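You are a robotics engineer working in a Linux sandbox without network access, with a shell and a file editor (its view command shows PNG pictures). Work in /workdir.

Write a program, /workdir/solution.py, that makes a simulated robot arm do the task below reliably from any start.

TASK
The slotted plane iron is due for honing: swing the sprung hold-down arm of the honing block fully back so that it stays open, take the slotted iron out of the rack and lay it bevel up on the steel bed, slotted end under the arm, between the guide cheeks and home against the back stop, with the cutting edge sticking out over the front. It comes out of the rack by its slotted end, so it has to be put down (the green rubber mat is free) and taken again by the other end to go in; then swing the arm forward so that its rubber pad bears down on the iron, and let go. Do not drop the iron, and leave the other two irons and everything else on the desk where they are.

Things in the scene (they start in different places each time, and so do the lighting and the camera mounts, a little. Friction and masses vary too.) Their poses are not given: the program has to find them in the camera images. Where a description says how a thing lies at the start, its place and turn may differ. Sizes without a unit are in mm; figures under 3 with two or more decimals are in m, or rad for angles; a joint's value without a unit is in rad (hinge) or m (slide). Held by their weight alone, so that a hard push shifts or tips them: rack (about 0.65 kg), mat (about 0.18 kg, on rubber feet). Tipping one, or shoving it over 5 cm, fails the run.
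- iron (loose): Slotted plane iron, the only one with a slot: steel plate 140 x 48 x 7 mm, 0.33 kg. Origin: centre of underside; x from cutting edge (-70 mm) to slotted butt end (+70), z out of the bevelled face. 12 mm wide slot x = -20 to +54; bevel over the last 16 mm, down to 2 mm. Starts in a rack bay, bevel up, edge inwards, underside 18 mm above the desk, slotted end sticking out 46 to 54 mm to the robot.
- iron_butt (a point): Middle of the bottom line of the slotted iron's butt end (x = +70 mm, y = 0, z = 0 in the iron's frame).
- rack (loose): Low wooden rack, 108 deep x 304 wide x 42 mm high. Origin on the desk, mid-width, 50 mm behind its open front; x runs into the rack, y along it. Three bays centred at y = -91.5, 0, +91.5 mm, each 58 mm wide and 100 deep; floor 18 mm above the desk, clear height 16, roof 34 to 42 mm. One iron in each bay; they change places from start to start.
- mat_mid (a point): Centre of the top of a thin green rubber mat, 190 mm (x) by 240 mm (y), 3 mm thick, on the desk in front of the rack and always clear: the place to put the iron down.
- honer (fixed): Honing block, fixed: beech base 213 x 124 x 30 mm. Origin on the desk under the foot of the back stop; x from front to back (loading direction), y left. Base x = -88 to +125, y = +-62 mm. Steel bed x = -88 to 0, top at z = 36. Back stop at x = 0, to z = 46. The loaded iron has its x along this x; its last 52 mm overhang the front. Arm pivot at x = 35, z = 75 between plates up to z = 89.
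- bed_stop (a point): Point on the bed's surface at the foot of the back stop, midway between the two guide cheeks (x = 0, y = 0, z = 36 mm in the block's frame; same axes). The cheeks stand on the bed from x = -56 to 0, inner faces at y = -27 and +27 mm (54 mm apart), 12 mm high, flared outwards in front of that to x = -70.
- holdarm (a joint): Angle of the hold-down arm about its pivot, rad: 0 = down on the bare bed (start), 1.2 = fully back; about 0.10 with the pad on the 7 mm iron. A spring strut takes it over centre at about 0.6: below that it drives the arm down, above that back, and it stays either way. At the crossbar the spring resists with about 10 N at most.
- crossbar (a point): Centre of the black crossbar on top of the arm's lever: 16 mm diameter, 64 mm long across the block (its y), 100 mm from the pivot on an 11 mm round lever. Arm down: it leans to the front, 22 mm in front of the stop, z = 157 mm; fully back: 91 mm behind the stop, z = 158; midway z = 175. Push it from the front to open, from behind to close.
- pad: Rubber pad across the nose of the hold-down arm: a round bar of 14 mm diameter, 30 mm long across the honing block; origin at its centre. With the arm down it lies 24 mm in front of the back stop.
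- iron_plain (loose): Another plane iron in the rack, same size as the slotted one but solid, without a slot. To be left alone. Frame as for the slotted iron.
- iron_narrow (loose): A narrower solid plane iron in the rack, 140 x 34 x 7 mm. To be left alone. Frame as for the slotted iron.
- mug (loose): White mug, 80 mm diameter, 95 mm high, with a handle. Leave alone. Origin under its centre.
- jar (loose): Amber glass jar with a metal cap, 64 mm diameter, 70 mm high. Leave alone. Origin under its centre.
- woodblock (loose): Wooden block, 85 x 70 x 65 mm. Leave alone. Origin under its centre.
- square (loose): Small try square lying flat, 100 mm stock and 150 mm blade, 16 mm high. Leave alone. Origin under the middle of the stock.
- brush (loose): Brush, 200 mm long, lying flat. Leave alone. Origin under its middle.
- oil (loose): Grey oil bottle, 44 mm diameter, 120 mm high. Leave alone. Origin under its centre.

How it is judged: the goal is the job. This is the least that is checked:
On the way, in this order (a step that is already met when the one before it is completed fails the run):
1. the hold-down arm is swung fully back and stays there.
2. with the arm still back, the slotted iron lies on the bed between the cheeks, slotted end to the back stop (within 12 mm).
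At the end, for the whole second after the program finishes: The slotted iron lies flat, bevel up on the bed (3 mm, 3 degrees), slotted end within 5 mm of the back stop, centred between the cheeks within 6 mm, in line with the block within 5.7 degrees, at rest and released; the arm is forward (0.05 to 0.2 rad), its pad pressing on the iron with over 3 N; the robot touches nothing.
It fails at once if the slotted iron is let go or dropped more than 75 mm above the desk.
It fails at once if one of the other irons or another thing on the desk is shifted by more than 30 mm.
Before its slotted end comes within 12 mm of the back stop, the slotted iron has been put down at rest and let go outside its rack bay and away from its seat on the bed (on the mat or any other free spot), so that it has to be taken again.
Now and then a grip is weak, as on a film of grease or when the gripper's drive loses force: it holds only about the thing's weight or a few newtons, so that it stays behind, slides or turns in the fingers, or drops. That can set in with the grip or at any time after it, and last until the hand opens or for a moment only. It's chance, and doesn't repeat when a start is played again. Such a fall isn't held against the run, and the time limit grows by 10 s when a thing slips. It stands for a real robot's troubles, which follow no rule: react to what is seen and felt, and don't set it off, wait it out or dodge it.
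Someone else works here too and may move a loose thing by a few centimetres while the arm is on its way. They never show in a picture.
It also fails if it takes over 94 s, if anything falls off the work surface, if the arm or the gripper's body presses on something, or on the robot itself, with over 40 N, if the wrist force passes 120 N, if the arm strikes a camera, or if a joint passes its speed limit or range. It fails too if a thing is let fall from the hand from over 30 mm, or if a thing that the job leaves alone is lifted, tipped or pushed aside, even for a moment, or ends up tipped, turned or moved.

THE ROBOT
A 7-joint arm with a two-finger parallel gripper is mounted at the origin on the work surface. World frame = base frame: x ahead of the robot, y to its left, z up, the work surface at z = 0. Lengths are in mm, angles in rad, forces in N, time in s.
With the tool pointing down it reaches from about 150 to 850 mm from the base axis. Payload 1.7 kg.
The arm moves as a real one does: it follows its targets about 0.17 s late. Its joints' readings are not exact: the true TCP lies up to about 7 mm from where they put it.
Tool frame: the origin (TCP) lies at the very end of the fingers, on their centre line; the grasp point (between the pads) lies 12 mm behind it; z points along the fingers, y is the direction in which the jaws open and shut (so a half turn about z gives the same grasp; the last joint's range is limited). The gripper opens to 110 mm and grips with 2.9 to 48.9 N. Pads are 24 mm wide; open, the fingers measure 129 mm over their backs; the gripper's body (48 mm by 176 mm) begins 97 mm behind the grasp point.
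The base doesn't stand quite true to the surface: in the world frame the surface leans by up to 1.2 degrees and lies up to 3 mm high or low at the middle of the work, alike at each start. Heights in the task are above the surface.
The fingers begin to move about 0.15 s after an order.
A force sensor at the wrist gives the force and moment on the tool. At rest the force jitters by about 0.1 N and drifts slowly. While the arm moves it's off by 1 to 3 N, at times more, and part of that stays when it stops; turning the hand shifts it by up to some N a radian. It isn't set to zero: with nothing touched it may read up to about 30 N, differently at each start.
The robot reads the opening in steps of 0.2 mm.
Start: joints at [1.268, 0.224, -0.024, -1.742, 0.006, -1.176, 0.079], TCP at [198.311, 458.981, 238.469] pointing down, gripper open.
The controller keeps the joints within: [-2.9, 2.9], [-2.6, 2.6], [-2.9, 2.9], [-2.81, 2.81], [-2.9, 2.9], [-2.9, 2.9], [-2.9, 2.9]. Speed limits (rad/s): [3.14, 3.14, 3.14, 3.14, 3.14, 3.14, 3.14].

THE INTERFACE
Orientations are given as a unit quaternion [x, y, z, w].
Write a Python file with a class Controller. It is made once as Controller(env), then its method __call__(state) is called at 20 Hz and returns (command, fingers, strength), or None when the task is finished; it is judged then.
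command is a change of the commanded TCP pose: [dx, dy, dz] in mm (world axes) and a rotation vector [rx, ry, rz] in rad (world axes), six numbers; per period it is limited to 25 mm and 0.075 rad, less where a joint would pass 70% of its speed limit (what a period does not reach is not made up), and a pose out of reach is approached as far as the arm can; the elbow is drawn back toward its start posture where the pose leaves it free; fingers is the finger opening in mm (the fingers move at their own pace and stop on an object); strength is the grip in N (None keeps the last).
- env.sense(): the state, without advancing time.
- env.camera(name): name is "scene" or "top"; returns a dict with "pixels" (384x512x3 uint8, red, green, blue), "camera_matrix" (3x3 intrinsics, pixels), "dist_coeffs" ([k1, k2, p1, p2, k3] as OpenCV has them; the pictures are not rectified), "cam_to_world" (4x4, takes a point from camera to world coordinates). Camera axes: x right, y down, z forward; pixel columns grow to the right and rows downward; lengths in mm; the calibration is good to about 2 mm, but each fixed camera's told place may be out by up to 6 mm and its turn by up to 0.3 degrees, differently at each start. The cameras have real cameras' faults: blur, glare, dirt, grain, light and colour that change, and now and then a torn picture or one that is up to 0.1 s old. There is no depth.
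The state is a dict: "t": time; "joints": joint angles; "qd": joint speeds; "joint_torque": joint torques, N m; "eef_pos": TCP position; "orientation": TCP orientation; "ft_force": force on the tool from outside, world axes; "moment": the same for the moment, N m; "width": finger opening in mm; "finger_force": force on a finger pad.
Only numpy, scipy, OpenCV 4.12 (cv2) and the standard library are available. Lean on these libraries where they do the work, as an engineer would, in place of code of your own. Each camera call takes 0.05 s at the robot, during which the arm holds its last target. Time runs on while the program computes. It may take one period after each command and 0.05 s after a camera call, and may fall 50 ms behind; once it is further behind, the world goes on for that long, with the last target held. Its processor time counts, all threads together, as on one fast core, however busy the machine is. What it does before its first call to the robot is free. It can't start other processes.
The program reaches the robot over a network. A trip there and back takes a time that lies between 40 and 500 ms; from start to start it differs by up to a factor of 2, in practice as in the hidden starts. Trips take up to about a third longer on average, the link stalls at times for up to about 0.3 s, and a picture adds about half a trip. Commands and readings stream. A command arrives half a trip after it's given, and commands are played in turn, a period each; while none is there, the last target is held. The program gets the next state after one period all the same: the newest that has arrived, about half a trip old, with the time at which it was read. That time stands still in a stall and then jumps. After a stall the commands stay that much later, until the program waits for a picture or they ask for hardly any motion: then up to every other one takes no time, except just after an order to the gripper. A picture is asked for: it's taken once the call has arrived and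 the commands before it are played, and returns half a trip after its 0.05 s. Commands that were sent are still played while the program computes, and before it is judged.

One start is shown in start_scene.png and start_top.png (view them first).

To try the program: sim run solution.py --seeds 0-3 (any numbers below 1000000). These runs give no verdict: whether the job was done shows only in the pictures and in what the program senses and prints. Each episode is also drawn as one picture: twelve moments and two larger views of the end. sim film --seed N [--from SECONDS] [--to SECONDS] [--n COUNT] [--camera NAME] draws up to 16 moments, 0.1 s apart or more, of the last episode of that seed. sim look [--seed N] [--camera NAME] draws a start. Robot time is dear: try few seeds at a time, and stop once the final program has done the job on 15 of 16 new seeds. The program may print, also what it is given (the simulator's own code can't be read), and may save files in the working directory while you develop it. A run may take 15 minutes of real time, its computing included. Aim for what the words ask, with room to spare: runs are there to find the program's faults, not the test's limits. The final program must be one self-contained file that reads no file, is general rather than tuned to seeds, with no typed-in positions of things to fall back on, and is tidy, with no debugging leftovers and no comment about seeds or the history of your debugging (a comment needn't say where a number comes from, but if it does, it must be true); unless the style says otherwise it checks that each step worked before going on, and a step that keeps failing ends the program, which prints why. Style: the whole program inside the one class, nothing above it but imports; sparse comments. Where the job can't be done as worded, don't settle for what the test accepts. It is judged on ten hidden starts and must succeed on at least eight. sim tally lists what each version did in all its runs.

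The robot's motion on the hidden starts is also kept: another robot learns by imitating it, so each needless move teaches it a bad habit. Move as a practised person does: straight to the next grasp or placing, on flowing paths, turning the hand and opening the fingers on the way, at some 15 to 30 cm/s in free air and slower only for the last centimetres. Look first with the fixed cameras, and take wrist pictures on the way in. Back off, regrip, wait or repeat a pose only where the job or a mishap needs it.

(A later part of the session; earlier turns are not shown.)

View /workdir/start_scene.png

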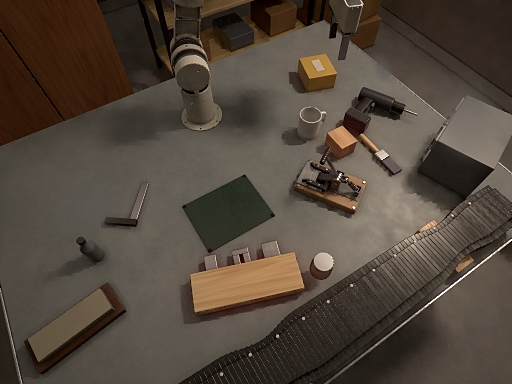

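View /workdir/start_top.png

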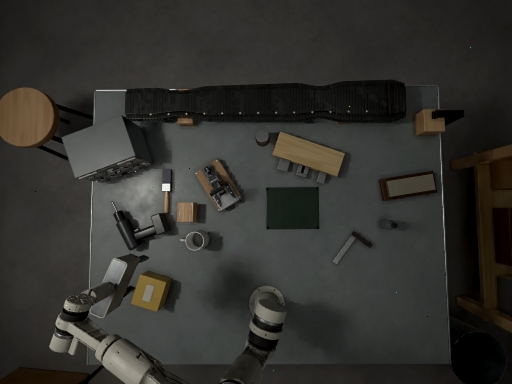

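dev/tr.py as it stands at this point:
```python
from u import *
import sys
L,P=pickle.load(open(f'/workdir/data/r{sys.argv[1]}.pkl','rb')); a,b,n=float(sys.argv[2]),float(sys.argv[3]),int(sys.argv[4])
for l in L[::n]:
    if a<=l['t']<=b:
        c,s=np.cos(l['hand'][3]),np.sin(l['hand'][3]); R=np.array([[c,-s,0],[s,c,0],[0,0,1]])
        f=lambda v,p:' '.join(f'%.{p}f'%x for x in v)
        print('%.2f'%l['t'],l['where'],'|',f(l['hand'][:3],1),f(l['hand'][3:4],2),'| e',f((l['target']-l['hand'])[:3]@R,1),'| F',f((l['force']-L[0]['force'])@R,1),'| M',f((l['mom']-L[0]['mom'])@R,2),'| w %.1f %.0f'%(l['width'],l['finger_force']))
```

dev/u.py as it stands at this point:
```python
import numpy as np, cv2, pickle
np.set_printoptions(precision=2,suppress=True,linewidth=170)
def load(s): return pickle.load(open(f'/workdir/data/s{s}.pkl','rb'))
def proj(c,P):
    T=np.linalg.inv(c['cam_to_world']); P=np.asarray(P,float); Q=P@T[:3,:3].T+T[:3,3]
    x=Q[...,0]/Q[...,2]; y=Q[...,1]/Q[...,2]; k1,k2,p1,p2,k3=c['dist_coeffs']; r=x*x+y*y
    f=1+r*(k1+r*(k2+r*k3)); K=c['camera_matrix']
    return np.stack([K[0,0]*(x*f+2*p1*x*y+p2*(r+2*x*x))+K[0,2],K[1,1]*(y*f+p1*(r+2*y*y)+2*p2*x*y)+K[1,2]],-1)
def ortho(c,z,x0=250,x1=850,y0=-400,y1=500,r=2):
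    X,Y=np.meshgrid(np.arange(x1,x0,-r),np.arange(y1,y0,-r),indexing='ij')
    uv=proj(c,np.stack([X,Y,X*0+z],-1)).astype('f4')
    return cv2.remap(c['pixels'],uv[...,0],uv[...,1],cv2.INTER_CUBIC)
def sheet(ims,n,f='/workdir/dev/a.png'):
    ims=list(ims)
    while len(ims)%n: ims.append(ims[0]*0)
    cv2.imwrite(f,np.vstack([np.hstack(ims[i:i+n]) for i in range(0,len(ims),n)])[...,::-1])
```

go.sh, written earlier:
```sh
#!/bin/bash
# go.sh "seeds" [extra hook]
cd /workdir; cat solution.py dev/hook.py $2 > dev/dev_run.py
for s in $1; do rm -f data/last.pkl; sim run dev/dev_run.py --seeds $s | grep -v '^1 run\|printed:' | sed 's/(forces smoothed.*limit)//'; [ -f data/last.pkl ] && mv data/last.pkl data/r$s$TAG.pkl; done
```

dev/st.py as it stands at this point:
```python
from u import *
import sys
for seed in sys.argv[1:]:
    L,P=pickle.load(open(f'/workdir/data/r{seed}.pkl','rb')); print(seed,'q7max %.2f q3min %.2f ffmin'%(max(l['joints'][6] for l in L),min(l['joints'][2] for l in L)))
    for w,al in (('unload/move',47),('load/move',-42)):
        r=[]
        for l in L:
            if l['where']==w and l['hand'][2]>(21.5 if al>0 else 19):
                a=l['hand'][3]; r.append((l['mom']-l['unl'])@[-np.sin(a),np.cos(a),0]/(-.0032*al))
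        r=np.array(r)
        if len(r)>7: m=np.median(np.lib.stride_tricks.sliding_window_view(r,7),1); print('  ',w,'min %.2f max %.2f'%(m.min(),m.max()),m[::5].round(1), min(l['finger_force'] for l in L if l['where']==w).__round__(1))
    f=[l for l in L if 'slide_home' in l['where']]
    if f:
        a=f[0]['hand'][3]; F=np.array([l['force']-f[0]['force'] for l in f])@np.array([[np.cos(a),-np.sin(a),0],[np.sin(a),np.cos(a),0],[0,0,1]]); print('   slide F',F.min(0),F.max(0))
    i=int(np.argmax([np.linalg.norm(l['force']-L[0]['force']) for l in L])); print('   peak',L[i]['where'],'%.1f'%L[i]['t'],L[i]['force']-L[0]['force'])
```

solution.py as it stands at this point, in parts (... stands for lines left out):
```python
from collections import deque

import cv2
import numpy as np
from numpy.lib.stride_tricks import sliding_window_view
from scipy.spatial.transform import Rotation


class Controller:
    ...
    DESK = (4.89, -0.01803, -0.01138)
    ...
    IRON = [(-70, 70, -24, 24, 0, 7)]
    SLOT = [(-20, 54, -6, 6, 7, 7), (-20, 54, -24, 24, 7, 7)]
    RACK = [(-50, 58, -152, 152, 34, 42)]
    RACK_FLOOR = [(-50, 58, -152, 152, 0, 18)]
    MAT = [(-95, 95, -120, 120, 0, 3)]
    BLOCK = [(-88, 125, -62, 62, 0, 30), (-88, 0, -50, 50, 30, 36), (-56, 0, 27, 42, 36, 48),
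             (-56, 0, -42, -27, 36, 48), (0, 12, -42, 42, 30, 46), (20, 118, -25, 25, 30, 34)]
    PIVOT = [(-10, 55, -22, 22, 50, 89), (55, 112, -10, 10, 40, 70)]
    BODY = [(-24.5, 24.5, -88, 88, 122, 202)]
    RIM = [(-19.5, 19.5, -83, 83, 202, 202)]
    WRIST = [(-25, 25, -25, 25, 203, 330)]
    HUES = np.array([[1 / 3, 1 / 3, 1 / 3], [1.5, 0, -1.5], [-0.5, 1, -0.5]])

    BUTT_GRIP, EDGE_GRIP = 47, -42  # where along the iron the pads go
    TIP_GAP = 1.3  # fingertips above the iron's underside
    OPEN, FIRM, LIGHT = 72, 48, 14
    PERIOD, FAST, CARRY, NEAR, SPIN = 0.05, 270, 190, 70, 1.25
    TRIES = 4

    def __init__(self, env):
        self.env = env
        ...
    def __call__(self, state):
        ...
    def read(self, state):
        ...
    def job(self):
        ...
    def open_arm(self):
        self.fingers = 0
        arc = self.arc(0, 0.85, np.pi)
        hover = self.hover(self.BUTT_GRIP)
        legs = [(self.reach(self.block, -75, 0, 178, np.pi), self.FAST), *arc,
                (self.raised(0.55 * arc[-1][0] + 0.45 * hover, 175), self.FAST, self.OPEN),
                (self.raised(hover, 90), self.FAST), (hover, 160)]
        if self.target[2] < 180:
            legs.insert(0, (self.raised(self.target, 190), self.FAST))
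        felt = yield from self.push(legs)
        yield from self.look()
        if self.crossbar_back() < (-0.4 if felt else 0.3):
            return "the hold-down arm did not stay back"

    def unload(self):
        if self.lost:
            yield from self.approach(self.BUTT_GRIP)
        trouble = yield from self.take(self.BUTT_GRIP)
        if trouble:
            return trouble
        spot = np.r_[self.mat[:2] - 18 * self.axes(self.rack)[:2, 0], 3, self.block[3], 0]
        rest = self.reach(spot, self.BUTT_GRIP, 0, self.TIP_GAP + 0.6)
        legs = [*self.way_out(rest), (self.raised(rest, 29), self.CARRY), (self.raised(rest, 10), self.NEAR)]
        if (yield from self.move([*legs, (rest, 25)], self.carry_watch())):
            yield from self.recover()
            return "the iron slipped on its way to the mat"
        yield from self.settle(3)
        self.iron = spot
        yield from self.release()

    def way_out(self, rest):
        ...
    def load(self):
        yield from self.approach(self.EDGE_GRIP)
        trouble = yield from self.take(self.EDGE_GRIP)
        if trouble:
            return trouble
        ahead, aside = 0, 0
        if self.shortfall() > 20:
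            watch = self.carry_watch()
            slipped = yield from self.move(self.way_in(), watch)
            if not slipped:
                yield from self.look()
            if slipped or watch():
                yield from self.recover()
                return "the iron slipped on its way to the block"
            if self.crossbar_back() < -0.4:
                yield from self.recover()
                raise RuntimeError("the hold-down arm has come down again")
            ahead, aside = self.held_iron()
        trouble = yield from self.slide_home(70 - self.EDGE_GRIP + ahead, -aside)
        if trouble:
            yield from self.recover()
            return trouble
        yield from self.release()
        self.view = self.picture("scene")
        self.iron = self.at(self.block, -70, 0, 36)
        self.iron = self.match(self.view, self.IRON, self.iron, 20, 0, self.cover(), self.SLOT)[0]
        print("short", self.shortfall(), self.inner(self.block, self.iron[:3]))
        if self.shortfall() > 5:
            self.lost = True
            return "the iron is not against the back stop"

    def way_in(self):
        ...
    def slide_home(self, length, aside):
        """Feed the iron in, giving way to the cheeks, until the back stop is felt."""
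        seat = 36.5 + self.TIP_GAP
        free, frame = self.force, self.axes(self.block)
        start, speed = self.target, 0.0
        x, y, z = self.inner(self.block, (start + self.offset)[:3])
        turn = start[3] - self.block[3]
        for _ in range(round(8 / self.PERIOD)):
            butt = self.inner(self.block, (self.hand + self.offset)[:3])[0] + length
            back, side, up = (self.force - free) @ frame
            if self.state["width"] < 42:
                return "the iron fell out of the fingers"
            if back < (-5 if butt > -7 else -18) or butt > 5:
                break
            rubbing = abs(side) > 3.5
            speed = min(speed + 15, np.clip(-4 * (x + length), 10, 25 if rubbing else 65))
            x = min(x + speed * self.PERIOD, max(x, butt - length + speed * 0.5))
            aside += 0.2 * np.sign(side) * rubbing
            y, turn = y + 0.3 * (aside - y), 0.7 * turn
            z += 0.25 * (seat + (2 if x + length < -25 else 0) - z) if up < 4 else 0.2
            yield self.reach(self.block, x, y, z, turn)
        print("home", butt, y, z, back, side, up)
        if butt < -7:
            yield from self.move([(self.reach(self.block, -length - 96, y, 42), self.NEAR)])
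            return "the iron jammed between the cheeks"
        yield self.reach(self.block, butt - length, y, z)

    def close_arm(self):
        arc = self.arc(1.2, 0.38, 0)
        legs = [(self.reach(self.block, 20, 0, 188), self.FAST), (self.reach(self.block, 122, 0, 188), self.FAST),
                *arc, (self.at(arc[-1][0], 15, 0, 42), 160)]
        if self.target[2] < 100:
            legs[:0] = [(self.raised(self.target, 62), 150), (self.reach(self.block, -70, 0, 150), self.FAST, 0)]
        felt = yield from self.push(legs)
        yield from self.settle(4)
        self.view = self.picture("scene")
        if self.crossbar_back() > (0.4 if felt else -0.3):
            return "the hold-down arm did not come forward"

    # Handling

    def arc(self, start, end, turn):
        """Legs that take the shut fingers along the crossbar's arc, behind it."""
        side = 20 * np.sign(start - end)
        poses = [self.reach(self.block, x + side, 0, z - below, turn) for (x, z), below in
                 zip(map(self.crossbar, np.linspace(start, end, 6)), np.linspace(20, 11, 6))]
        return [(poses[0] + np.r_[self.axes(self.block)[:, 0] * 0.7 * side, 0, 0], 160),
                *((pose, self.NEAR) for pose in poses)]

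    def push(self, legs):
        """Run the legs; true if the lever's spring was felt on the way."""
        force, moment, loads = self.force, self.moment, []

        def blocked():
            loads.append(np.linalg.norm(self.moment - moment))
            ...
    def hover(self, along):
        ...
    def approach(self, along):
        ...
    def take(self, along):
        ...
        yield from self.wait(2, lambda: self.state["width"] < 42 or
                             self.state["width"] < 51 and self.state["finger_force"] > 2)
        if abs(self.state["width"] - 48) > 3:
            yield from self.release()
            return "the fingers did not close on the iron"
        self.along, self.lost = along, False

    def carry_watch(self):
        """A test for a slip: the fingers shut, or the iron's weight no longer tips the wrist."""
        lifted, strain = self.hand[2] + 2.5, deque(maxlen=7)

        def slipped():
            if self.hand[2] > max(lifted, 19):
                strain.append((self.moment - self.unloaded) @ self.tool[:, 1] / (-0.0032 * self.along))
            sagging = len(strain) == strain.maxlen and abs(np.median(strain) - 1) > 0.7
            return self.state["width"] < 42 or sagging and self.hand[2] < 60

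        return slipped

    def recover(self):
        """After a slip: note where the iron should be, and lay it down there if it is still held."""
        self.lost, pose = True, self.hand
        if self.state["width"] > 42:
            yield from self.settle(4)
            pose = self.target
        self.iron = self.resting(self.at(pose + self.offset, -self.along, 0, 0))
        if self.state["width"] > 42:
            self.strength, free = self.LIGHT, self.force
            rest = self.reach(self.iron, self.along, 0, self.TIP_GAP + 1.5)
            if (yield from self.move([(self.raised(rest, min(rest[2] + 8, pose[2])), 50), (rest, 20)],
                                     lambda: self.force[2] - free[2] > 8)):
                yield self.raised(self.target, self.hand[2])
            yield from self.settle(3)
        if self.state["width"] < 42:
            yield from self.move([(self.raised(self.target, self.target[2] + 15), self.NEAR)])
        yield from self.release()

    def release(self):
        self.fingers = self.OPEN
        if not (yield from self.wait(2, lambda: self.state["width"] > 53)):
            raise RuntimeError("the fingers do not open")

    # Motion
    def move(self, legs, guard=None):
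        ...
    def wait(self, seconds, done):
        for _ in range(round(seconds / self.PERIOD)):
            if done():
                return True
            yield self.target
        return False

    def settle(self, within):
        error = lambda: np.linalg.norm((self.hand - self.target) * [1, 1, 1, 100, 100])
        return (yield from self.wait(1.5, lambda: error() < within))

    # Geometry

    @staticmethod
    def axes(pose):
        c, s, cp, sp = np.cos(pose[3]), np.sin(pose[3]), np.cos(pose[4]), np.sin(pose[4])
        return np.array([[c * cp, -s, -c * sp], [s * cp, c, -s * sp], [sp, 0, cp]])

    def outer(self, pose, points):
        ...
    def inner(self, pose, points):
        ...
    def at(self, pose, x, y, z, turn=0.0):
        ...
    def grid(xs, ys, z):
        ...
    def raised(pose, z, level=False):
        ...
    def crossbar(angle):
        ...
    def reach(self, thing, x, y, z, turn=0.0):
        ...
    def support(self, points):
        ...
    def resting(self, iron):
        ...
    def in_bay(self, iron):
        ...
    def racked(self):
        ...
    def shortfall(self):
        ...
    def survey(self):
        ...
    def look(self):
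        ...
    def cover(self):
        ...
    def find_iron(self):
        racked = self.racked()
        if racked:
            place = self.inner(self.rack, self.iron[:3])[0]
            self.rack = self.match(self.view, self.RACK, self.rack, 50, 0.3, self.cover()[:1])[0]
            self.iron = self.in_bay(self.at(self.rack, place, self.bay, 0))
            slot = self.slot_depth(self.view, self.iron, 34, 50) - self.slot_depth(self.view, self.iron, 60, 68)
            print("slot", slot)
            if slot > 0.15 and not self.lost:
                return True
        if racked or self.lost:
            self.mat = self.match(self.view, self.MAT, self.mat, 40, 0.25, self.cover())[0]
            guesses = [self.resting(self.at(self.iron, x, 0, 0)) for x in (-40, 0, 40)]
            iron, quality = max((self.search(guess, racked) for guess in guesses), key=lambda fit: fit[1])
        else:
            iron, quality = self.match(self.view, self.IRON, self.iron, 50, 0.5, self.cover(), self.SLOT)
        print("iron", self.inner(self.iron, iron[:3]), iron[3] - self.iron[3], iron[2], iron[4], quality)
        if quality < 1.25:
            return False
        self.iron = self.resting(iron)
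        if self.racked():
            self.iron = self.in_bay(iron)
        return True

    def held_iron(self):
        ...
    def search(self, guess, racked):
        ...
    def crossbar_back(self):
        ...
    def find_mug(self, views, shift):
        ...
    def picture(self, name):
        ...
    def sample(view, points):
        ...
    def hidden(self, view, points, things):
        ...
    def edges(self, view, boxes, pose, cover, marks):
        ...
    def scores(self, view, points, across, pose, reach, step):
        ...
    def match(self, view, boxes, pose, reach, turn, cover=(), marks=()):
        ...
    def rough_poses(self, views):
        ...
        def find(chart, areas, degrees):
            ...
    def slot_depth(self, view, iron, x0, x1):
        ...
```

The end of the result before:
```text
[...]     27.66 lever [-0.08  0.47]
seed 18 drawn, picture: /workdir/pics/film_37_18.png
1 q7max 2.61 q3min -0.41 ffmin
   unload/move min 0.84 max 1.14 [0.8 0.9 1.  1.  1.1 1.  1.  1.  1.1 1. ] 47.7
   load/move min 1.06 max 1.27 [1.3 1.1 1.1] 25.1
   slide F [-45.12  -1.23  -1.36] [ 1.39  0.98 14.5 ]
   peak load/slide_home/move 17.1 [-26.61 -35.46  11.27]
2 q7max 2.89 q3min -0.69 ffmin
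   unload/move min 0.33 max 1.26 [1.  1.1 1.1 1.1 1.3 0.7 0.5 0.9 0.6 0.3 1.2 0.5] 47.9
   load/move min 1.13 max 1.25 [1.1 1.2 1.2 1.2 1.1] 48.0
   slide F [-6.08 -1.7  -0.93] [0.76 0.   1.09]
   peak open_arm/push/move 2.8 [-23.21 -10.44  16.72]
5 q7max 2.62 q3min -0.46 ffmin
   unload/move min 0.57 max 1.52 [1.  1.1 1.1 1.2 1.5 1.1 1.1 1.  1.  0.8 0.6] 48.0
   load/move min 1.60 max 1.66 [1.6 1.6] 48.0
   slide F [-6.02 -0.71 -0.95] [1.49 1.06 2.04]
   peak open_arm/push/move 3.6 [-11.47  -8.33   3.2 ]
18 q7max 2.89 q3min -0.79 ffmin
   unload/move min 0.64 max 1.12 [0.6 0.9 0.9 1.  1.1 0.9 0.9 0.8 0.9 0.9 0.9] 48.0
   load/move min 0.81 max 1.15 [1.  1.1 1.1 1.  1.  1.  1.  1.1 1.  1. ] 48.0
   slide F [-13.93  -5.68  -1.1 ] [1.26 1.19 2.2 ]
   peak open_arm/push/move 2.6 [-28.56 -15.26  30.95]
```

```bash
cd /workdir/dev; python3 tr.py 1 13.7 16.2 1| cut -d' ' -f1,3-; echo; python3 tr.py 2 8 11 2| cut -d' ' -f1,3-; echo;  python3 tr.py 5 13 16.3 3| cut -d' ' -f1,3-;echo; python3 tr.py 18 2.3 3.3 2| cut -d' ' -f1,3-
cat > t8.py <<'E'
from u import *
import sys; sys.path.insert(0,'/workdir')
import solution; solution.print=lambda *a:None
from solution import Rotation
class Env:
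    def camera(s,n): return s.d
env=Env(); c=solution.Controller(env); out=[]
for seed in sys.argv[1:]:
  L,P=pickle.load(open(f'/workdir/data/r{seed}.pkl','rb'))
  for i,p in enumerate(P):
    if p['name']=='scene' and 'iron' in p and p['width']<50 and p['width']>40:
        l=min(L,key=lambda l:abs(l['t']-p['t']-.4)); T=c.lean.T@Rotation.from_quat(l['orientation']).as_matrix()*[-1,1,-1]
        print(seed,p['t'],'tilt',np.degrees(c.axes(p['target']).T@T[:,2])[:2],l['joints'])
        env.d=p['shot']; v=c.picture('scene'); pr=lambda X: proj(p['shot'],X@c.lean.T+c.origin)
        h=p['target']+P[i+1]['offset']; u=pr(c.outer(h,[25,0,90])).astype(int); k=6; n=42
        im=cv2.resize(cv2.copyMakeBorder(p['shot']['pixels'],n,n,n,n,0)[u[1]:u[1]+2*n,u[0]:u[0]+2*n],None,fx=k,fy=k,interpolation=cv2.INTER_CUBIC)
        for B,pose,mk,col in ((c.BODY,h,(),(255,0,0)),(c.IRON,c.at(h,42,0,-1),c.SLOT[:1],(0,255,255))):
            for x in (pr(c.outer(pose,c.edges(v,B,pose,[],mk)[0]))-u+n+.5)*k: cv2.circle(im,tuple(x.astype(int)),1,col,-1)
        cv2.putText(im,'%s %.1f'%(seed,p['t']),(5,20),0,.6,(255,255,0)); out.append(im)
sheet(out,4)
E
python3 t8.py 0 1 2 3 5 18
```

View /workdir/dev/a.png

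```text
13.73 | 380.5 -144.6 11.8 0.95 | e -0.2 0.7 -7.4 | F 1.0 2.0 0.0 | M -0.00 -0.13 0.17 | w 71.9 0
13.78 | 380.2 -144.5 10.1 0.95 | e -0.2 0.4 -5.8 | F 0.9 1.5 0.1 | M -0.00 -0.13 0.18 | w 71.9 0
13.83 | 380.0 -144.4 8.0 0.95 | e -0.1 0.1 -3.7 | F 1.1 1.2 -0.7 | M -0.00 -0.13 0.17 | w 71.9 0
13.88 | 379.8 -144.4 6.7 0.95 | e -0.1 0.0 -2.4 | F 0.7 1.3 0.0 | M -0.00 -0.13 0.17 | w 71.9 0
13.93 | 379.8 -144.4 5.7 0.94 | e -0.0 -0.0 -1.4 | F 1.0 2.1 -0.0 | M -0.01 -0.12 0.17 | w 71.9 0
13.98 | 379.8 -144.4 5.1 0.94 | e 0.0 -0.0 -0.8 | F 1.1 2.1 0.3 | M -0.01 -0.13 0.16 | w 71.9 0
14.03 | 379.8 -144.4 4.8 0.94 | e 0.0 0.0 -0.5 | F 0.8 1.7 -0.2 | M -0.01 -0.12 0.17 | w 71.9 0
14.07 | 379.8 -144.4 4.5 0.94 | e 0.0 0.0 -0.2 | F 1.1 1.9 0.2 | M -0.01 -0.12 0.16 | w 71.8 0
14.13 | 379.7 -144.4 4.3 0.94 | e 0.1 -0.0 0.0 | F 0.9 2.0 0.1 | M -0.00 -0.12 0.17 | w 66.6 0
14.18 | 379.6 -144.4 4.0 0.94 | e 0.1 -0.1 0.3 | F 1.1 1.3 0.6 | M -0.01 -0.13 0.17 | w 59.6 0
14.23 | 379.5 -144.4 3.8 0.94 | e 0.1 -0.2 0.5 | F 0.9 1.9 0.4 | M -0.02 -0.13 0.18 | w 51.9 0
14.28 | 379.6 -144.4 3.8 0.94 | e 0.1 -0.2 0.6 | F 0.9 2.3 -0.1 | M 0.09 -0.05 0.17 | w 47.5 48
14.33 | 379.6 -144.4 3.8 0.94 | e 0.1 -0.2 1.1 | F 0.6 1.4 -1.6 | M -0.08 -0.08 0.17 | w 47.3 48
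14.38 | 379.5 -144.4 3.8 0.94 | e 0.1 -0.2 2.3 | F 0.6 1.5 -1.8 | M -0.10 -0.09 0.14 | w 47.3 48
14.43 | 379.5 -144.4 3.9 0.94 | e 0.1 -0.2 4.2 | F 0.8 1.6 -2.2 | M -0.09 -0.08 0.13 | w 47.3 48
14.48 | 379.5 -144.4 4.0 0.94 | e 0.1 -0.2 6.7 | F 0.9 1.9 -2.4 | M -0.08 -0.07 0.13 | w 47.3 48
14.53 | 379.6 -144.4 4.1 0.94 | e 0.4 -0.2 9.6 | F 0.7 2.0 -2.5 | M -0.02 -0.03 0.16 | w 47.3 48
14.58 | 379.7 -144.4 4.5 0.94 | e 1.7 -0.4 12.4 | F 0.9 2.5 -3.1 | M 0.04 -0.01 0.20 | w 47.3 48
14.63 | 379.6 -144.3 5.2 0.94 | e 4.7 -1.1 14.9 | F 1.2 1.7 -3.7 | M -0.03 0.02 0.16 | w 47.3 48
14.68 | 379.3 -144.2 6.5 0.94 | e 9.8 -2.5 17.0 | F 0.9 1.7 -3.6 | M -0.02 0.01 0.17 | w 47.3 48
14.72 | 378.9 -144.1 7.9 0.94 | e 16.7 -4.3 18.9 | F 0.8 2.0 -3.5 | M -0.01 0.02 0.17 | w 47.3 48
14.78 | 378.4 -144.0 10.6 0.94 | e 24.7 -6.3 19.7 | F 0.4 1.5 -3.8 | M 0.02 0.07 0.17 | w 47.3 48
14.83 | 379.0 -143.7 13.4 0.94 | e 32.2 -7.6 20.3 | F 0.2 2.1 -3.5 | M 0.02 0.09 0.18 | w 47.3 48
14.87 | 380.0 -143.1 15.5 0.94 | e 39.2 -8.8 21.5 | F -0.6 1.9 -2.7 | M 0.01 0.11 0.17 | w 47.3 48
14.93 | 383.1 -140.9 19.4 0.94 | e 43.7 -9.2 20.5 | F -0.7 1.6 -3.8 | M 0.01 0.12 0.17 | w 47.3 48
14.97 | 387.1 -137.8 22.8 0.94 | e 47.0 -9.5 19.3 | F -0.2 1.9 -2.9 | M 0.00 0.10 0.17 | w 47.3 48
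15.03 | 392.9 -132.8 26.8 0.94 | e 47.9 -9.5 16.8 | F -0.7 0.7 -3.2 | M 0.00 0.07 0.17 | w 47.3 48
15.07 | 397.5 -128.6 29.6 0.95 | e 50.2 -10.0 14.7 | F 0.5 1.4 -2.5 | M -0.01 0.04 0.18 | w 47.3 48
15.12 | 402.4 -124.3 32.3 0.95 | e 52.3 -10.5 12.3 | F 0.3 2.3 -3.6 | M -0.01 0.03 0.17 | w 47.3 48
15.18 | 410.3 -117.0 36.5 0.95 | e 50.2 -10.1 8.3 | F 0.2 1.8 -4.5 | M 0.00 0.03 0.17 | w 47.3 48
15.23 | 416.5 -111.5 39.4 0.95 | e 50.5 -10.1 5.6 | F 0.5 2.4 -2.6 | M -0.09 -0.10 0.14 | w 47.3 48
15.28 | 423.1 -105.8 42.0 0.95 | e 50.6 -10.0 3.2 | F 1.9 2.9 -1.6 | M -0.01 -0.17 0.17 | w 47.5 25
15.33 | 429.1 -100.2 43.6 0.95 | e 50.9 -10.2 1.8 | F 0.1 1.4 -4.3 | M -0.01 0.15 0.18 | w 46.9 48
15.38 | 435.3 -94.3 44.7 0.96 | e 50.7 -10.3 0.9 | F 0.4 0.3 -2.2 | M -0.00 -0.03 0.18 | w 46.9 48
15.43 | 441.7 -88.5 45.4 0.96 | e 49.3 -10.0 0.3 | F -0.6 2.3 -1.9 | M -0.00 0.02 0.17 | w 46.9 48
15.47 | 447.0 -83.7 45.8 0.96 | e 47.6 -9.8 0.1 | F 0.1 1.3 -2.5 | M -0.01 0.02 0.17 | w 46.9 48
15.53 | 454.3 -76.8 46.1 0.96 | e 40.9 -8.5 -0.2 | F 1.1 2.8 -3.0 | M -0.00 0.01 0.17 | w 46.9 48
15.53 | 454.3 -76.8 46.1 0.96 | e 42.3 -8.8 -0.1 | F 1.1 2.8 -3.0 | M -0.00 0.01 0.17 | w 46.9 48
15.62 | 465.6 -66.3 46.2 0.96 | e 27.5 -5.7 -0.2 | F 0.4 2.9 -3.6 | M -0.01 -0.01 0.17 | w 46.9 48
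15.68 | 471.4 -60.9 46.2 0.96 | e 19.8 -4.0 -0.2 | F 1.4 3.0 -4.1 | M -0.03 -0.04 0.16 | w 46.9 48
15.72 | 476.2 -56.4 46.1 0.96 | e 13.2 -2.7 -0.1 | F 1.8 1.8 -4.3 | M -0.03 -0.08 0.16 | w 46.9 48
15.78 | 479.7 -53.0 46.0 0.97 | e 8.4 -1.7 -0.0 | F 2.0 1.7 -4.9 | M -0.02 -0.07 0.17 | w 46.9 48
15.82 | 482.1 -50.6 45.9 0.97 | e 5.1 -1.1 0.1 | F 1.7 1.9 -4.0 | M -0.02 -0.05 0.17 | w 46.9 48
15.88 | 483.8 -48.9 45.9 0.97 | e 2.8 -0.7 0.1 | F 1.0 2.0 -3.4 | M -0.02 -0.03 0.17 | w 46.9 48
15.93 | 484.6 -48.2 45.9 0.96 | e 1.7 -0.5 0.1 | F 1.2 1.9 -3.1 | M -0.02 -0.01 0.16 | w 46.9 48
15.97 | 484.9 -47.7 45.9 0.96 | e 1.9 1.0 -1.5 | F 0.7 1.7 -3.2 | M -0.02 0.01 0.17 | w 46.9 48

8.04 | 531.7 -133.3 19.0 3.02 | e 7.2 0.1 3.6 | F 0.3 0.3 -2.4 | M -0.09 0.18 0.02 | w 47.3 48
8.16 | 531.0 -133.1 20.0 3.02 | e 17.8 0.2 2.8 | F -0.2 0.5 -3.3 | M -0.12 0.07 0.04 | w 47.3 48
8.26 | 526.8 -132.5 21.3 3.02 | e 26.0 0.2 1.5 | F -0.3 -0.0 -3.9 | M -0.13 0.08 0.04 | w 47.3 48
8.35 | 519.7 -131.7 22.1 3.02 | e 31.2 0.2 0.7 | F -0.3 -0.1 -3.4 | M -0.13 0.08 0.05 | w 47.3 48
8.45 | 508.8 -130.1 22.4 3.02 | e 32.7 0.4 0.4 | F -1.3 1.5 -4.1 | M -0.13 0.04 0.05 | w 47.3 48
8.56 | 495.8 -128.5 22.7 3.02 | e 32.1 0.4 0.1 | F -0.4 0.3 -4.4 | M -0.13 0.03 0.05 | w 47.3 48
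8.65 | 484.6 -127.3 22.8 3.02 | e 33.3 0.2 0.0 | F -0.2 0.7 -3.7 | M -0.12 0.02 0.04 | w 47.3 48
8.76 | 471.3 -125.7 22.9 3.02 | e 32.2 -0.5 0.1 | F -0.7 -0.2 -4.1 | M -0.13 0.03 0.05 | w 47.3 48
8.85 | 460.0 -124.4 22.9 3.02 | e 32.4 -3.5 1.0 | F 0.9 0.7 -3.2 | M -0.12 0.03 0.05 | w 47.3 48
8.95 | 447.7 -122.6 23.0 3.02 | e 31.1 -8.3 2.4 | F 1.3 0.8 -4.1 | M -0.12 0.03 0.05 | w 47.3 48
9.05 | 436.0 -119.6 23.5 3.00 | e 29.8 -12.1 3.7 | F 0.4 1.4 -3.2 | M -0.11 0.02 0.04 | w 47.3 48
9.16 | 424.5 -114.1 24.8 2.98 | e 25.3 -11.8 3.7 | F -0.2 1.5 -4.8 | M -0.12 0.02 0.05 | w 47.3 48
9.25 | 415.3 -108.2 26.2 2.95 | e 16.7 -8.8 2.7 | F 0.1 -0.6 -3.7 | M -0.14 0.01 0.06 | w 47.3 48
9.35 | 406.7 -102.1 27.7 2.91 | e 5.2 -4.8 1.3 | F -0.2 -0.5 -2.4 | M -0.17 -0.03 0.06 | w 47.3 48
9.46 | 402.0 -97.8 28.8 2.82 | e -2.6 -2.8 0.2 | F -0.1 -0.1 -3.1 | M -0.18 -0.04 0.07 | w 47.3 48
9.55 | 401.5 -96.4 29.4 2.73 | e -5.5 -2.9 -0.4 | F -0.4 0.1 -4.5 | M -0.18 -0.01 0.07 | w 47.3 48
9.62 | 402.4 -95.9 29.5 2.65 | e -6.8 -3.8 -0.5 | F 0.4 1.3 -4.4 | M -0.19 0.02 0.06 | w 47.3 48
9.76 | 405.5 -95.7 29.6 2.49 | e -5.7 -4.4 -0.6 | F -0.0 1.4 -4.3 | M -0.21 0.06 0.05 | w 47.3 48
9.85 | 406.7 -95.6 29.5 2.43 | e -6.4 -5.6 -0.5 | F 0.3 0.3 -3.6 | M -0.23 0.04 0.07 | w 47.3 48
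9.95 | 408.0 -95.2 29.5 2.34 | e -6.9 -6.7 -0.5 | F -0.1 1.4 -3.8 | M -0.24 0.01 0.08 | w 47.3 48
10.05 | 410.3 -95.2 29.6 2.24 | e -4.7 -5.7 -0.6 | F 0.4 0.5 -2.1 | M -0.26 0.02 0.08 | w 47.3 48
10.15 | 412.7 -95.1 29.5 2.12 | e -2.8 -4.1 -0.5 | F 0.5 0.8 -3.9 | M -0.28 0.01 0.07 | w 47.3 48
10.26 | 415.2 -95.1 29.5 2.00 | e -1.3 -2.1 -0.5 | F -0.8 1.0 -2.7 | M -0.29 -0.01 0.07 | w 47.3 48
10.36 | 416.5 -95.1 29.5 1.94 | e -0.6 -0.9 -0.5 | F -0.3 0.6 -3.3 | M -0.31 -0.01 0.08 | w 47.3 48
10.45 | 416.6 -95.1 29.4 1.92 | e -0.6 -0.9 -1.6 | F 0.4 0.9 -3.6 | M -0.29 -0.04 0.07 | w 47.3 48
10.56 | 416.9 -95.1 29.0 1.91 | e -0.5 -0.6 -4.4 | F 0.4 0.8 -3.7 | M -0.29 -0.02 0.09 | w 47.8 14
10.66 | 417.6 -95.1 29.0 1.91 | e -0.3 0.1 -8.7 | F 0.4 0.5 -3.4 | M -0.26 0.02 0.04 | w 47.8 14
10.76 | 418.2 -95.3 28.5 1.91 | e 0.1 0.6 -12.3 | F 1.0 0.5 -2.7 | M -0.27 -0.02 0.06 | w 47.8 14
10.85 | 418.3 -95.2 27.1 1.90 | e 0.0 0.7 -14.0 | F 1.1 1.2 -1.0 | M -0.23 -0.06 0.05 | w 47.8 14
10.95 | 418.4 -95.1 24.0 1.90 | e -0.0 0.9 -13.2 | F 1.7 0.8 0.1 | M -0.27 -0.09 0.07 | w 47.8 14

13.03 | 381.9 -152.3 19.2 0.97 | e -3.2 -0.2 -0.2 | F -1.7 -0.1 0.1 | M 0.07 0.15 -0.81 | w 71.9 0
13.42 | 380.5 -154.6 19.0 0.97 | e -0.4 -0.1 -0.1 | F -0.8 -1.0 -0.0 | M 0.07 0.11 -0.81 | w 71.9 0
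13.57 | 380.5 -154.8 19.0 0.97 | e 0.7 -0.8 -3.0 | F -0.9 -0.8 0.2 | M 0.07 0.12 -0.81 | w 71.9 0
13.72 | 381.1 -154.8 18.3 0.98 | e 0.9 -0.8 -9.1 | F -0.6 -1.3 0.0 | M 0.08 0.12 -0.82 | w 71.9 0
13.87 | 382.5 -154.6 14.9 0.99 | e -0.0 0.3 -9.7 | F -1.3 -0.9 0.5 | M 0.07 0.12 -0.82 | w 71.9 0
14.03 | 382.3 -154.5 8.5 1.00 | e -0.1 -0.0 -4.2 | F -0.7 -1.0 -0.4 | M 0.05 0.12 -0.81 | w 71.9 0
14.17 | 382.1 -154.5 5.3 1.00 | e 0.1 -0.1 -1.0 | F -1.0 -0.6 0.2 | M 0.06 0.11 -0.81 | w 71.9 0
14.32 | 382.2 -154.5 4.4 1.00 | e 0.0 -0.0 -0.1 | F -0.9 -1.2 0.2 | M 0.06 0.12 -0.81 | w 69.4 0
14.47 | 381.6 -154.3 3.7 1.00 | e 0.2 -0.6 0.7 | F -1.0 1.5 4.1 | M 0.60 0.09 -0.81 | w 47.5 48
14.61 | 381.6 -154.3 3.8 1.00 | e 0.2 -0.6 4.3 | F -1.1 -0.4 -1.5 | M 0.23 0.20 -0.81 | w 47.5 48
14.77 | 382.1 -154.4 4.8 1.00 | e 1.7 -0.3 12.2 | F -0.7 -0.8 -3.5 | M 0.12 0.24 -0.79 | w 47.3 48
14.92 | 381.0 -154.1 9.7 1.00 | e 18.0 -2.3 17.2 | F -0.6 -1.3 -4.5 | M 0.10 0.31 -0.81 | w 47.3 48
15.07 | 385.1 -150.0 19.4 0.99 | e 38.2 -2.3 17.6 | F -0.5 -0.4 -3.9 | M 0.07 0.41 -0.83 | w 47.3 48
15.22 | 397.0 -134.8 29.6 0.99 | e 45.5 -1.9 14.0 | F -2.5 0.2 -3.9 | M 0.07 0.33 -0.83 | w 47.3 48
15.26 | 400.2 -130.5 31.8 0.99 | e 67.5 -3.0 13.0 | F -2.1 0.6 -4.1 | M 0.08 0.32 -0.81 | w 47.3 48
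15.52 | 422.8 -99.9 43.3 0.99 | e 56.9 -2.1 2.1 | F -1.6 -0.4 -5.4 | M 0.07 0.33 -0.82 | w 47.3 48
15.68 | 435.2 -82.6 45.3 0.98 | e 57.9 -1.9 0.6 | F -2.6 -2.2 -4.4 | M 0.07 0.33 -0.82 | w 47.3 48
15.82 | 451.0 -61.1 46.1 0.98 | e 36.5 -0.8 -0.1 | F -1.5 -2.2 -4.3 | M 0.08 0.29 -0.82 | w 47.3 48
15.97 | 464.3 -42.7 46.6 0.98 | e 13.8 0.0 -0.6 | F -1.0 -0.0 -3.9 | M 0.05 0.20 -0.82 | w 47.3 48
16.12 | 470.7 -33.3 46.4 0.97 | e 2.4 0.0 -0.4 | F -0.5 -1.4 -3.1 | M 0.08 0.24 -0.82 | w 47.3 48

2.30 | 414.0 266.2 139.3 3.75 | e -19.5 0.4 4.7 | F 14.8 -0.3 13.3 | M -0.04 -2.74 0.05 | w 0.4 7
2.30 | 414.0 266.2 139.3 3.75 | e -24.5 0.4 7.9 | F 14.8 -0.3 13.3 | M -0.04 -2.74 0.05 | w 0.4 7
2.30 | 414.0 266.2 139.3 3.75 | e -29.7 0.4 10.7 | F 14.8 -0.3 13.3 | M -0.04 -2.74 0.05 | w 0.4 7
2.62 | 418.2 269.1 142.5 3.75 | e -30.0 0.3 10.0 | F 32.2 -3.9 31.0 | M -0.72 -6.23 0.04 | w 0.4 16
2.72 | 419.7 270.2 143.8 3.75 | e -33.8 0.3 11.1 | F 30.9 -3.4 30.1 | M -0.69 -5.98 0.05 | w 0.4 16
2.83 | 423.6 272.9 146.7 3.75 | e -35.3 0.3 10.3 | F 28.7 -3.7 32.0 | M -0.66 -5.62 0.06 | w 0.4 15
2.92 | 430.8 277.7 149.2 3.75 | e -33.4 0.1 9.6 | F 16.2 -0.5 16.9 | M -0.19 -3.15 0.06 | w 0.4 8
3.02 | 436.8 281.9 151.5 3.75 | e -32.8 0.1 8.7 | F 12.4 0.6 10.6 | M -0.06 -2.22 0.06 | w 0.4 6
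3.12 | 441.8 285.3 153.6 3.75 | e -33.5 0.1 7.5 | F 8.3 0.5 7.9 | M 0.01 -1.64 0.06 | w 0.4 4
3.22 | 447.3 289.2 155.6 3.75 | e -33.5 0.1 6.0 | F 5.7 0.4 4.5 | M 0.10 -1.07 0.06 | w 0.4 3
0 17.4 tilt [ 0.07 -0.02] [ 0.84  0.48 -0.42 -2.05  0.29 -0.7   2.88]
1 15.975 tilt [ 0.05 -0.05] [ 0.08  0.48 -0.11 -1.95  0.05 -0.73  2.12]
1 23.0333 tilt [ 0.03 -0.05] [ 0.03  0.47 -0.04 -1.96  0.01 -0.73  2.16]
2 27.7167 tilt [ 0.05 -0.  ] [ 0.99  0.39 -0.49 -2.21  0.3  -0.63  2.88]
3 31.8833 tilt [ 0.05 -0.02] [ 0.3   0.4  -0.06 -2.08  0.03 -0.68  2.58]
5 16.225 tilt [ 0.05 -0.06] [ 0.12  0.46 -0.11 -1.99  0.06 -0.72  2.14]
18 19.9167 tilt [-0.1  -0.11] [ 1.22  0.42 -0.66 -2.24  0.44 -0.64  2.76]
```

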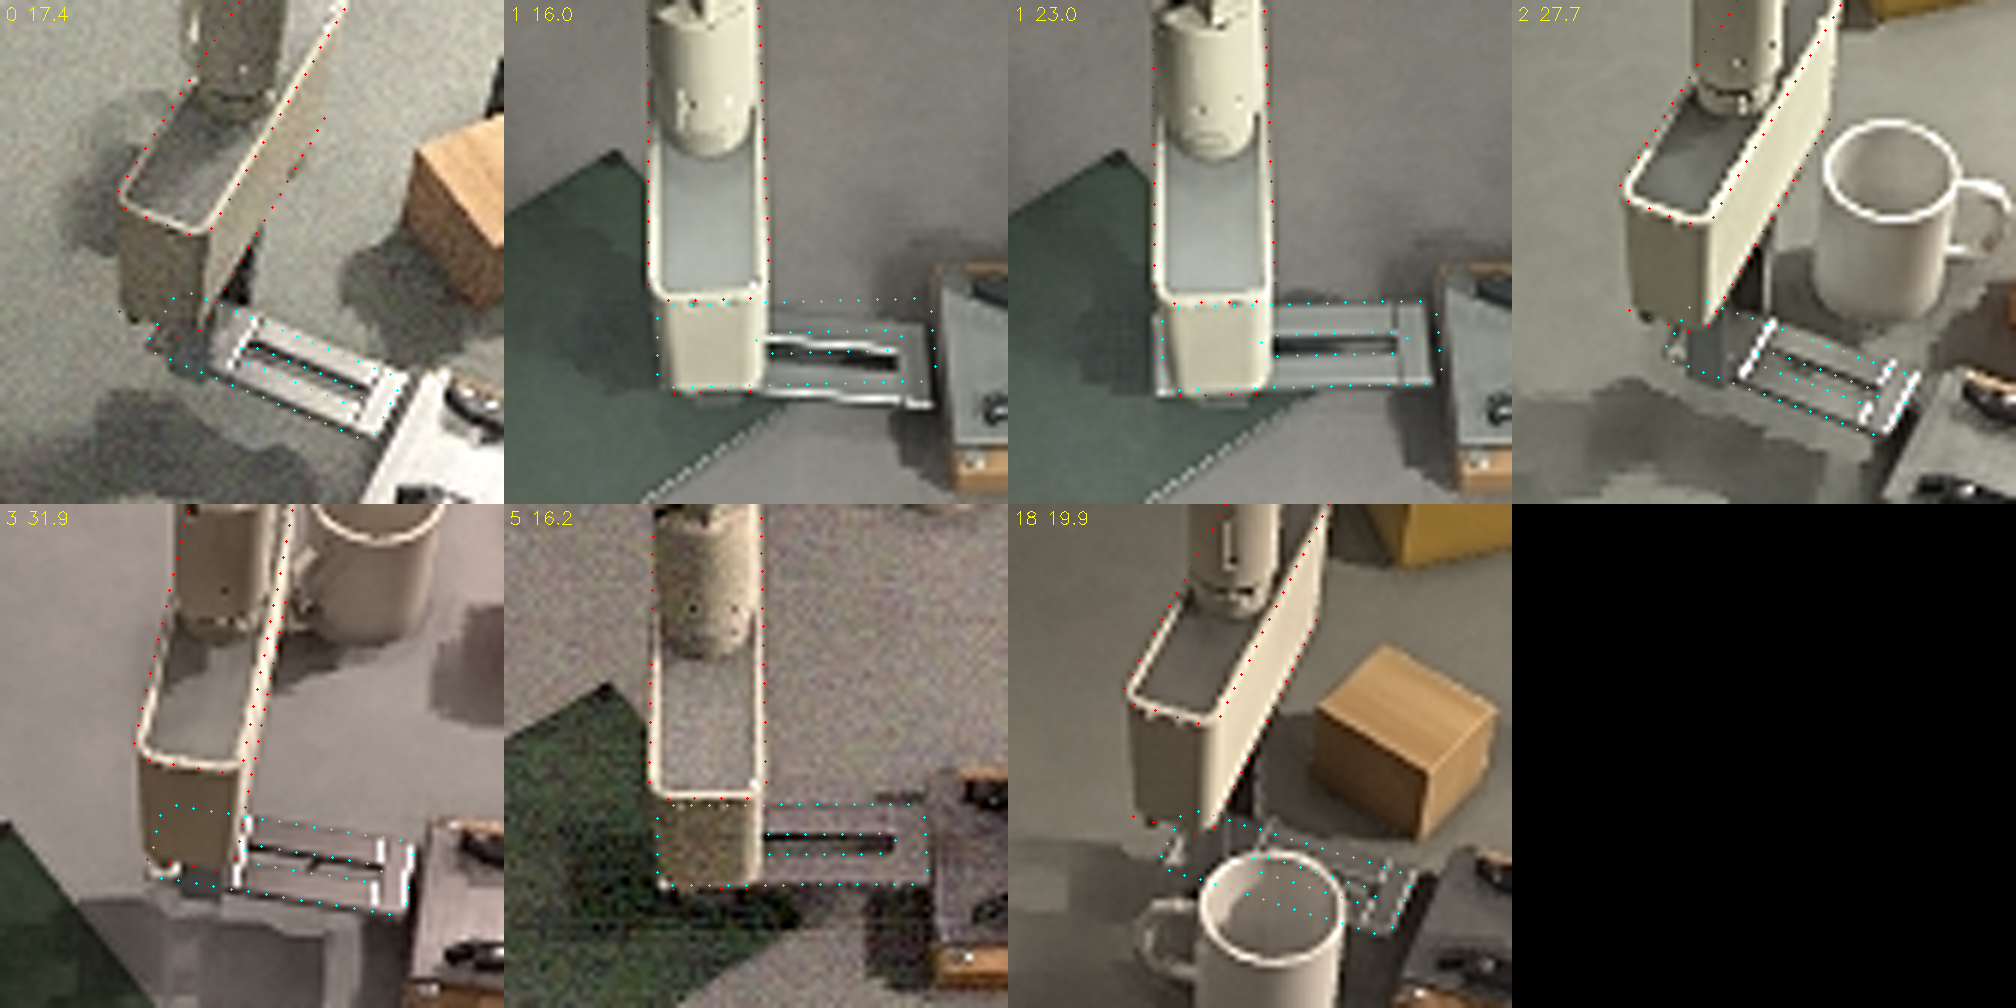

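```bash
cd /workdir; python3 - <<'E'
s=open('solution.py').read()
def rep(a,b):
    global s
    assert s.count(a)==1,(a,s.count(a)); s=s.replace(a,b)
def between(a,b,new):
    global s
    i=s.index(a); j=s.index(b,i); s=s[:i]+new+s[j:]
rep("from collections import deque\n\n","")
rep("TIP_GAP = 1.3","TIP_GAP = 1.6")
between("    def arc","    def push",'''    def arc(self, start, end, turn):
        """Legs that scoop the crossbar along; fingers that rise too slowly would jam the lever."""
        side = 20 * np.sign(start - end)
        points = [(x + side, z - below) for (x, z), below in
                  zip(map(self.crossbar, np.linspace(start, end, 6)), (24, 20, 17, 14, 12, 11))]
        (x, z), poses = points[0], [self.reach(self.block, x, 0, z, turn) for x, z in points]
        return [(self.reach(self.block, x + side, 0, z - 16, turn), 190), *((pose, self.NEAR) for pose in poses)]

''')
rep("self.reach(self.block, -75, 0, 178, np.pi)","self.reach(self.block, -85, 0, 175, np.pi)")
rep("self.reach(self.block, 122, 0, 188)","self.reach(self.block, 128, 0, 188)")
between("    def carry_watch","    def recover",'''    def borne(self):
        """The share of the iron's overhanging weight that is felt at the wrist."""
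        return (self.moment - self.unloaded) @ self.tool[:, 1] / (-0.0032 * self.along)

    def carry_watch(self):
        """A test for a slip: the pads lose their load, or the lift does not take the iron's weight."""
        lifted, shares = self.hand[2] + 2.5, []

        def slipped():
            if self.hand[2] > lifted or shares:
                shares.append(self.borne())
                if self.state["finger_force"] < 0.9 * self.FIRM:
                    return True
            return self.state["width"] < 42 or 9 < len(shares) < 16 and np.median(shares[-9:]) < 0.3

        return slipped

''')
rep('''            watch = self.carry_watch()
            slipped = yield from self.move(self.way_in(), watch)
            if not slipped:
                yield from self.look()
            if slipped or watch():''','''            width = self.state["width"]
            slipped = yield from self.move(self.way_in(), self.carry_watch())
            if not slipped:
                yield from self.look()
                ahead, aside = self.held_iron()
                print("borne", self.borne(), width, self.state["width"])
            if slipped or self.borne() < 0.25 or self.state["width"] < 47:''')
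rep("            ahead, aside = self.held_iron()\n        trouble = yield from self.slide_home(70 - self.EDGE_GRIP + ahead, -aside)","        trouble = yield from self.slide_home(70 - self.EDGE_GRIP + ahead / 2, -aside)")
rep('''            if back < (-5 if butt > -7 else -18) or butt > 5:
                break
            rubbing = abs(side) > 3.5
            speed = min(speed + 15, np.clip(-4 * (x + length), 10, 25 if rubbing else 65))''','''            if -back > (16 if -76 < butt < -9 else 5.5 + 0.4 * max(up, 0)) or butt > 6:
                break
            rubbing = abs(side) > 3.5
            speed = min(speed + 12, np.clip(-4 * (x + length), 10, 32 if rubbing or butt < -90 else 70))''')
rep('''            z += 0.25 * (seat + (2 if x + length < -25 else 0) - z) if up < 4 else 0.2
''','''            if x + length > -82:
                z += 0.2 * (seat + (2 if x + length < -25 else 0) - z) if up < 10 else 0.2
''')
rep("        if butt < -7:\n            yield from self.move([(self.reach(self.block, -length - 96, y, 42), self.NEAR)])","        if butt < -9:\n            yield from self.move([(self.reach(self.block, -length - 100, y, z), self.NEAR)])")
rep('''            iron, quality = self.match(self.view, self.IRON, self.iron, 50, 0.5, self.cover(), self.SLOT)
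''','''            iron, quality = self.match(self.view, self.IRON, self.iron, 50, 0.5, self.cover(), self.SLOT)
            if abs(iron[3] - self.iron[3]) < 0.04:
                iron[3] = self.iron[3]
''')
rep('''            yield from self.recover()
            return "the iron slipped on its way to the mat"
''','''            laid = yield from self.recover()
            if laid and abs(self.iron[3] - spot[3]) < 0.3:
                return None
            return "the iron slipped on its way to the mat"
''')
between("    def recover","    def release",'''    def recover(self):
        """Note where a slipping iron should be, and let go; true if it could still be laid down."""
        self.lost, pose = True, self.hand
        if self.state["width"] > 42:
            yield from self.wait(1, lambda: self.state["width"] < 42 or self.error() < 4)
            pose = self.hand
        self.iron = self.resting(self.at(pose + self.offset, -self.along, 0, 0))
        held = self.state["width"] > 42
        if held:
            self.strength, free = self.LIGHT, self.force
            rest = self.reach(self.iron, self.along, 0, self.TIP_GAP + 1.5)
            if (yield from self.move([(self.raised(rest, min(rest[2] + 8, pose[2])), 50), (rest, 20)],
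                                     lambda: self.force[2] - free[2] > 8)):
                yield self.raised(self.target, self.hand[2])
            yield from self.settle(3)
        yield from self.release()
        return held

''')
between("    def settle","    # Geometry",'''    def error(self):
        return np.linalg.norm((self.hand - self.target) * [1, 1, 1, 100, 100])

    def settle(self, within):
        return (yield from self.wait(1.5, lambda: self.error() < within))

''')
open('solution.py','w').write(s)
E
dev/go.sh "2 18 14 16"; cd dev; python3 st.py 2 18 14 16
```

```text
seed 2: ran (26.67 s, 0.15 s of it while the program computed)
  peaks : {'wrist_N': 9.22, 'joint_speed': 0.35}
     6.44 offset [0.77 6.01] 2.42
     6.44 lever [ 0.42 -0.  ]
     6.44 slot 0.57
    13.80 offset [1.78 5.28] 2.14
    13.80 iron [1.61 1.37 0.  ] 0.0 3.0 0.0 2.85
    17.62 offset [-0.43  4.38] 1.93
    17.62 held 1.74 4.11 1.68
    17.62 borne 1.01 48.02 47.29
    17.62 lever [ 0.44 -0.01]
    20.38 home -2.3 -4.11 38.11 -6.01 -0.09 0.28
    20.74 short 0.79 [-70.79  -0.32  36.  ]
    25.18 lever [-0.07  0.19]
seed 2 drawn, picture: /workdir/pics/film_38_2.png
seed 18: ran (38.43 s, 0.62 s of it while the program computed)
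  peaks : {'wrist_N': 44.91, 'joint_speed': 0.64}
     7.01 offset [5.93 4.07] 2.01
     7.01 lever [0.55 0.12]
     7.01 slot 0.59
    14.12 offset [7.51 3.68] 2.24
    14.12 iron [ 3.28 -0.39  0.  ] 0.0 3.0 0.0 2.98
    17.91 load: the iron slipped on its way to the block
    18.80 offset [7.2  2.81] 2.28
    18.80 iron [0.35 0.18 0.  ] -0.0 3.0 0.0 2.3
    25.07 offset [9.62 0.23] 2.3
    25.07 held 0.78 15.5 1.16
    25.07 borne 0.96 47.29 47.29
    25.07 lever [0.55 0.24]
    26.64 home -54.89 -0.1 40.22 -17.45 -3.79 2.65
    29.54 load: the iron jammed between the cheeks
    30.54 offset [8.19 1.4 ] 2.21
    30.54 iron [-18.98 -29.     0.  ] 0.2 0.0 0.0 1.3
    31.67 offset [7.97 2.25] 1.78
    31.67 iron [ 0.02 -0.04  0.  ] -0.0 0.0 0.0 1.28
    33.90 load: the iron slipped on its way to the block
    34.95 offset [8.18 1.92] 1.75
    34.95 iron [-1.25 -1.11  0.  ] 0.01 0.0 0.0 1.3
    37.07 load: the iron slipped on its way to the block
    37.07 Stopped: load keeps failing: the iron slipped on its way to the block
seed 18 drawn, picture: /workdir/pics/film_39_18.png
seed 14: ran (26.35 s, 0.16 s of it while the program computed)
  peaks : {'wrist_N': 9.15, 'joint_speed': 0.39}
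     7.32 offset [0.12 4.76] 1.93
     7.32 lever [0.81 0.01]
     7.32 slot 1.01
    13.79 offset [-0.28  4.52] 1.62
    13.79 iron [4.17 1.31 0.  ] 0.0 3.0 0.0 2.43
    16.77 offset [-1.47  5.76] 2.03
    16.77 held 0.13 0.21 1.8
    16.77 borne 0.68 47.29 47.29
    16.77 lever [ 0.81 -0.01]
    19.76 home -1.77 -0.21 38.11 -6.19 -0.95 0.26
    20.21 short -12.44 [-57.56   1.55  36.  ]
    24.86 lever [-0.    0.79]
seed 14 drawn, picture: /workdir/pics/film_40_14.png
seed 16: ran (26.07 s, 0.15 s of it while the program computed)
  peaks : {'wrist_N': 9.21, 'joint_speed': 0.37}
     6.86 offset [4.06 6.16] 1.79
     6.86 lever [0.62 0.  ]
     6.86 slot 0.87
    14.39 offset [6.84 4.98] 2.05
    14.39 iron [ 1.85 -1.36  0.  ] 0.0 3.0 0.0 2.77
    17.41 offset [3.39 4.22] 1.87
    17.41 held 3.37 0.5 2.27
    17.41 borne 1.11 47.29 47.29
    17.41 lever [ 0.54 -0.02]
    19.84 home -3.01 -0.5 38.13 -6.14 -0.81 0.55
    20.18 short 0.76 [-70.76   0.24  36.  ]
    24.63 lever [-0.01  0.56]
seed 16 drawn, picture: /workdir/pics/film_41_16.png
2 q7max 2.89 q3min -0.69 ffmin
   unload/move min -0.27 max 1.34 [ 1.   1.1  1.1  1.2  1.3  0.8  0.4  0.1 -0.1 -0.2 -0.3 -0.2 -0. ] 4.0
   load/move min 0.68 max 1.24 [1.1 1.1 1.1 1.1 0.7] 4.2
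   slide F [-6.01 -1.08 -1.66] [1.23 0.73 0.28]
   peak open_arm/push/move 2.8 [-7.75 -4.03 -6.19]
18 q7max 2.89 q3min -0.77 ffmin
   unload/move min 0.70 max 1.16 [0.7 0.9 0.9 1.  1.2 0.9 0.9 0.9 0.9 0.9 0.9] 48.0
   load/move min 0.62 max 1.13 [1.  1.  1.  1.  1.  1.  1.1 1.1 0.9 1. ] 16.1
   slide F [-17.45  -6.56  -2.14] [1.59 1.11 2.65]
   peak load/recover/release/wait 36.6 [-12.07   0.41  44.08]
14 q7max 2.65 q3min -0.41 ffmin
   unload/move min 0.65 max 1.45 [0.6 0.8 0.8 0.9 0.9 0.9 0.9 0.9 1.1] 48.0
   load/move min 1.13 max 1.13 [1.1] 48.0
   slide F [-6.19 -1.45 -1.25] [0.34 0.68 0.31]
   peak close_arm/push/move 23.6 [ 6.49  5.1  -6.15]
16 q7max 2.76 q3min -0.50 ffmin
   unload/move min 0.87 max 3.03 [0.9 1.  1.1 1.2 1.4 1.6 1.9 2.2 2.5 2.7 2.9 3. ] 48.0
   load/move min 1.27 max 1.33 [1.3 1.3] 48.1
   slide F [-6.14 -1.55 -0.9 ] [1.13 0.22 1.11]
   peak open_arm/push/move 3.9 [-6.63 -4.98 -6.2 ]
```

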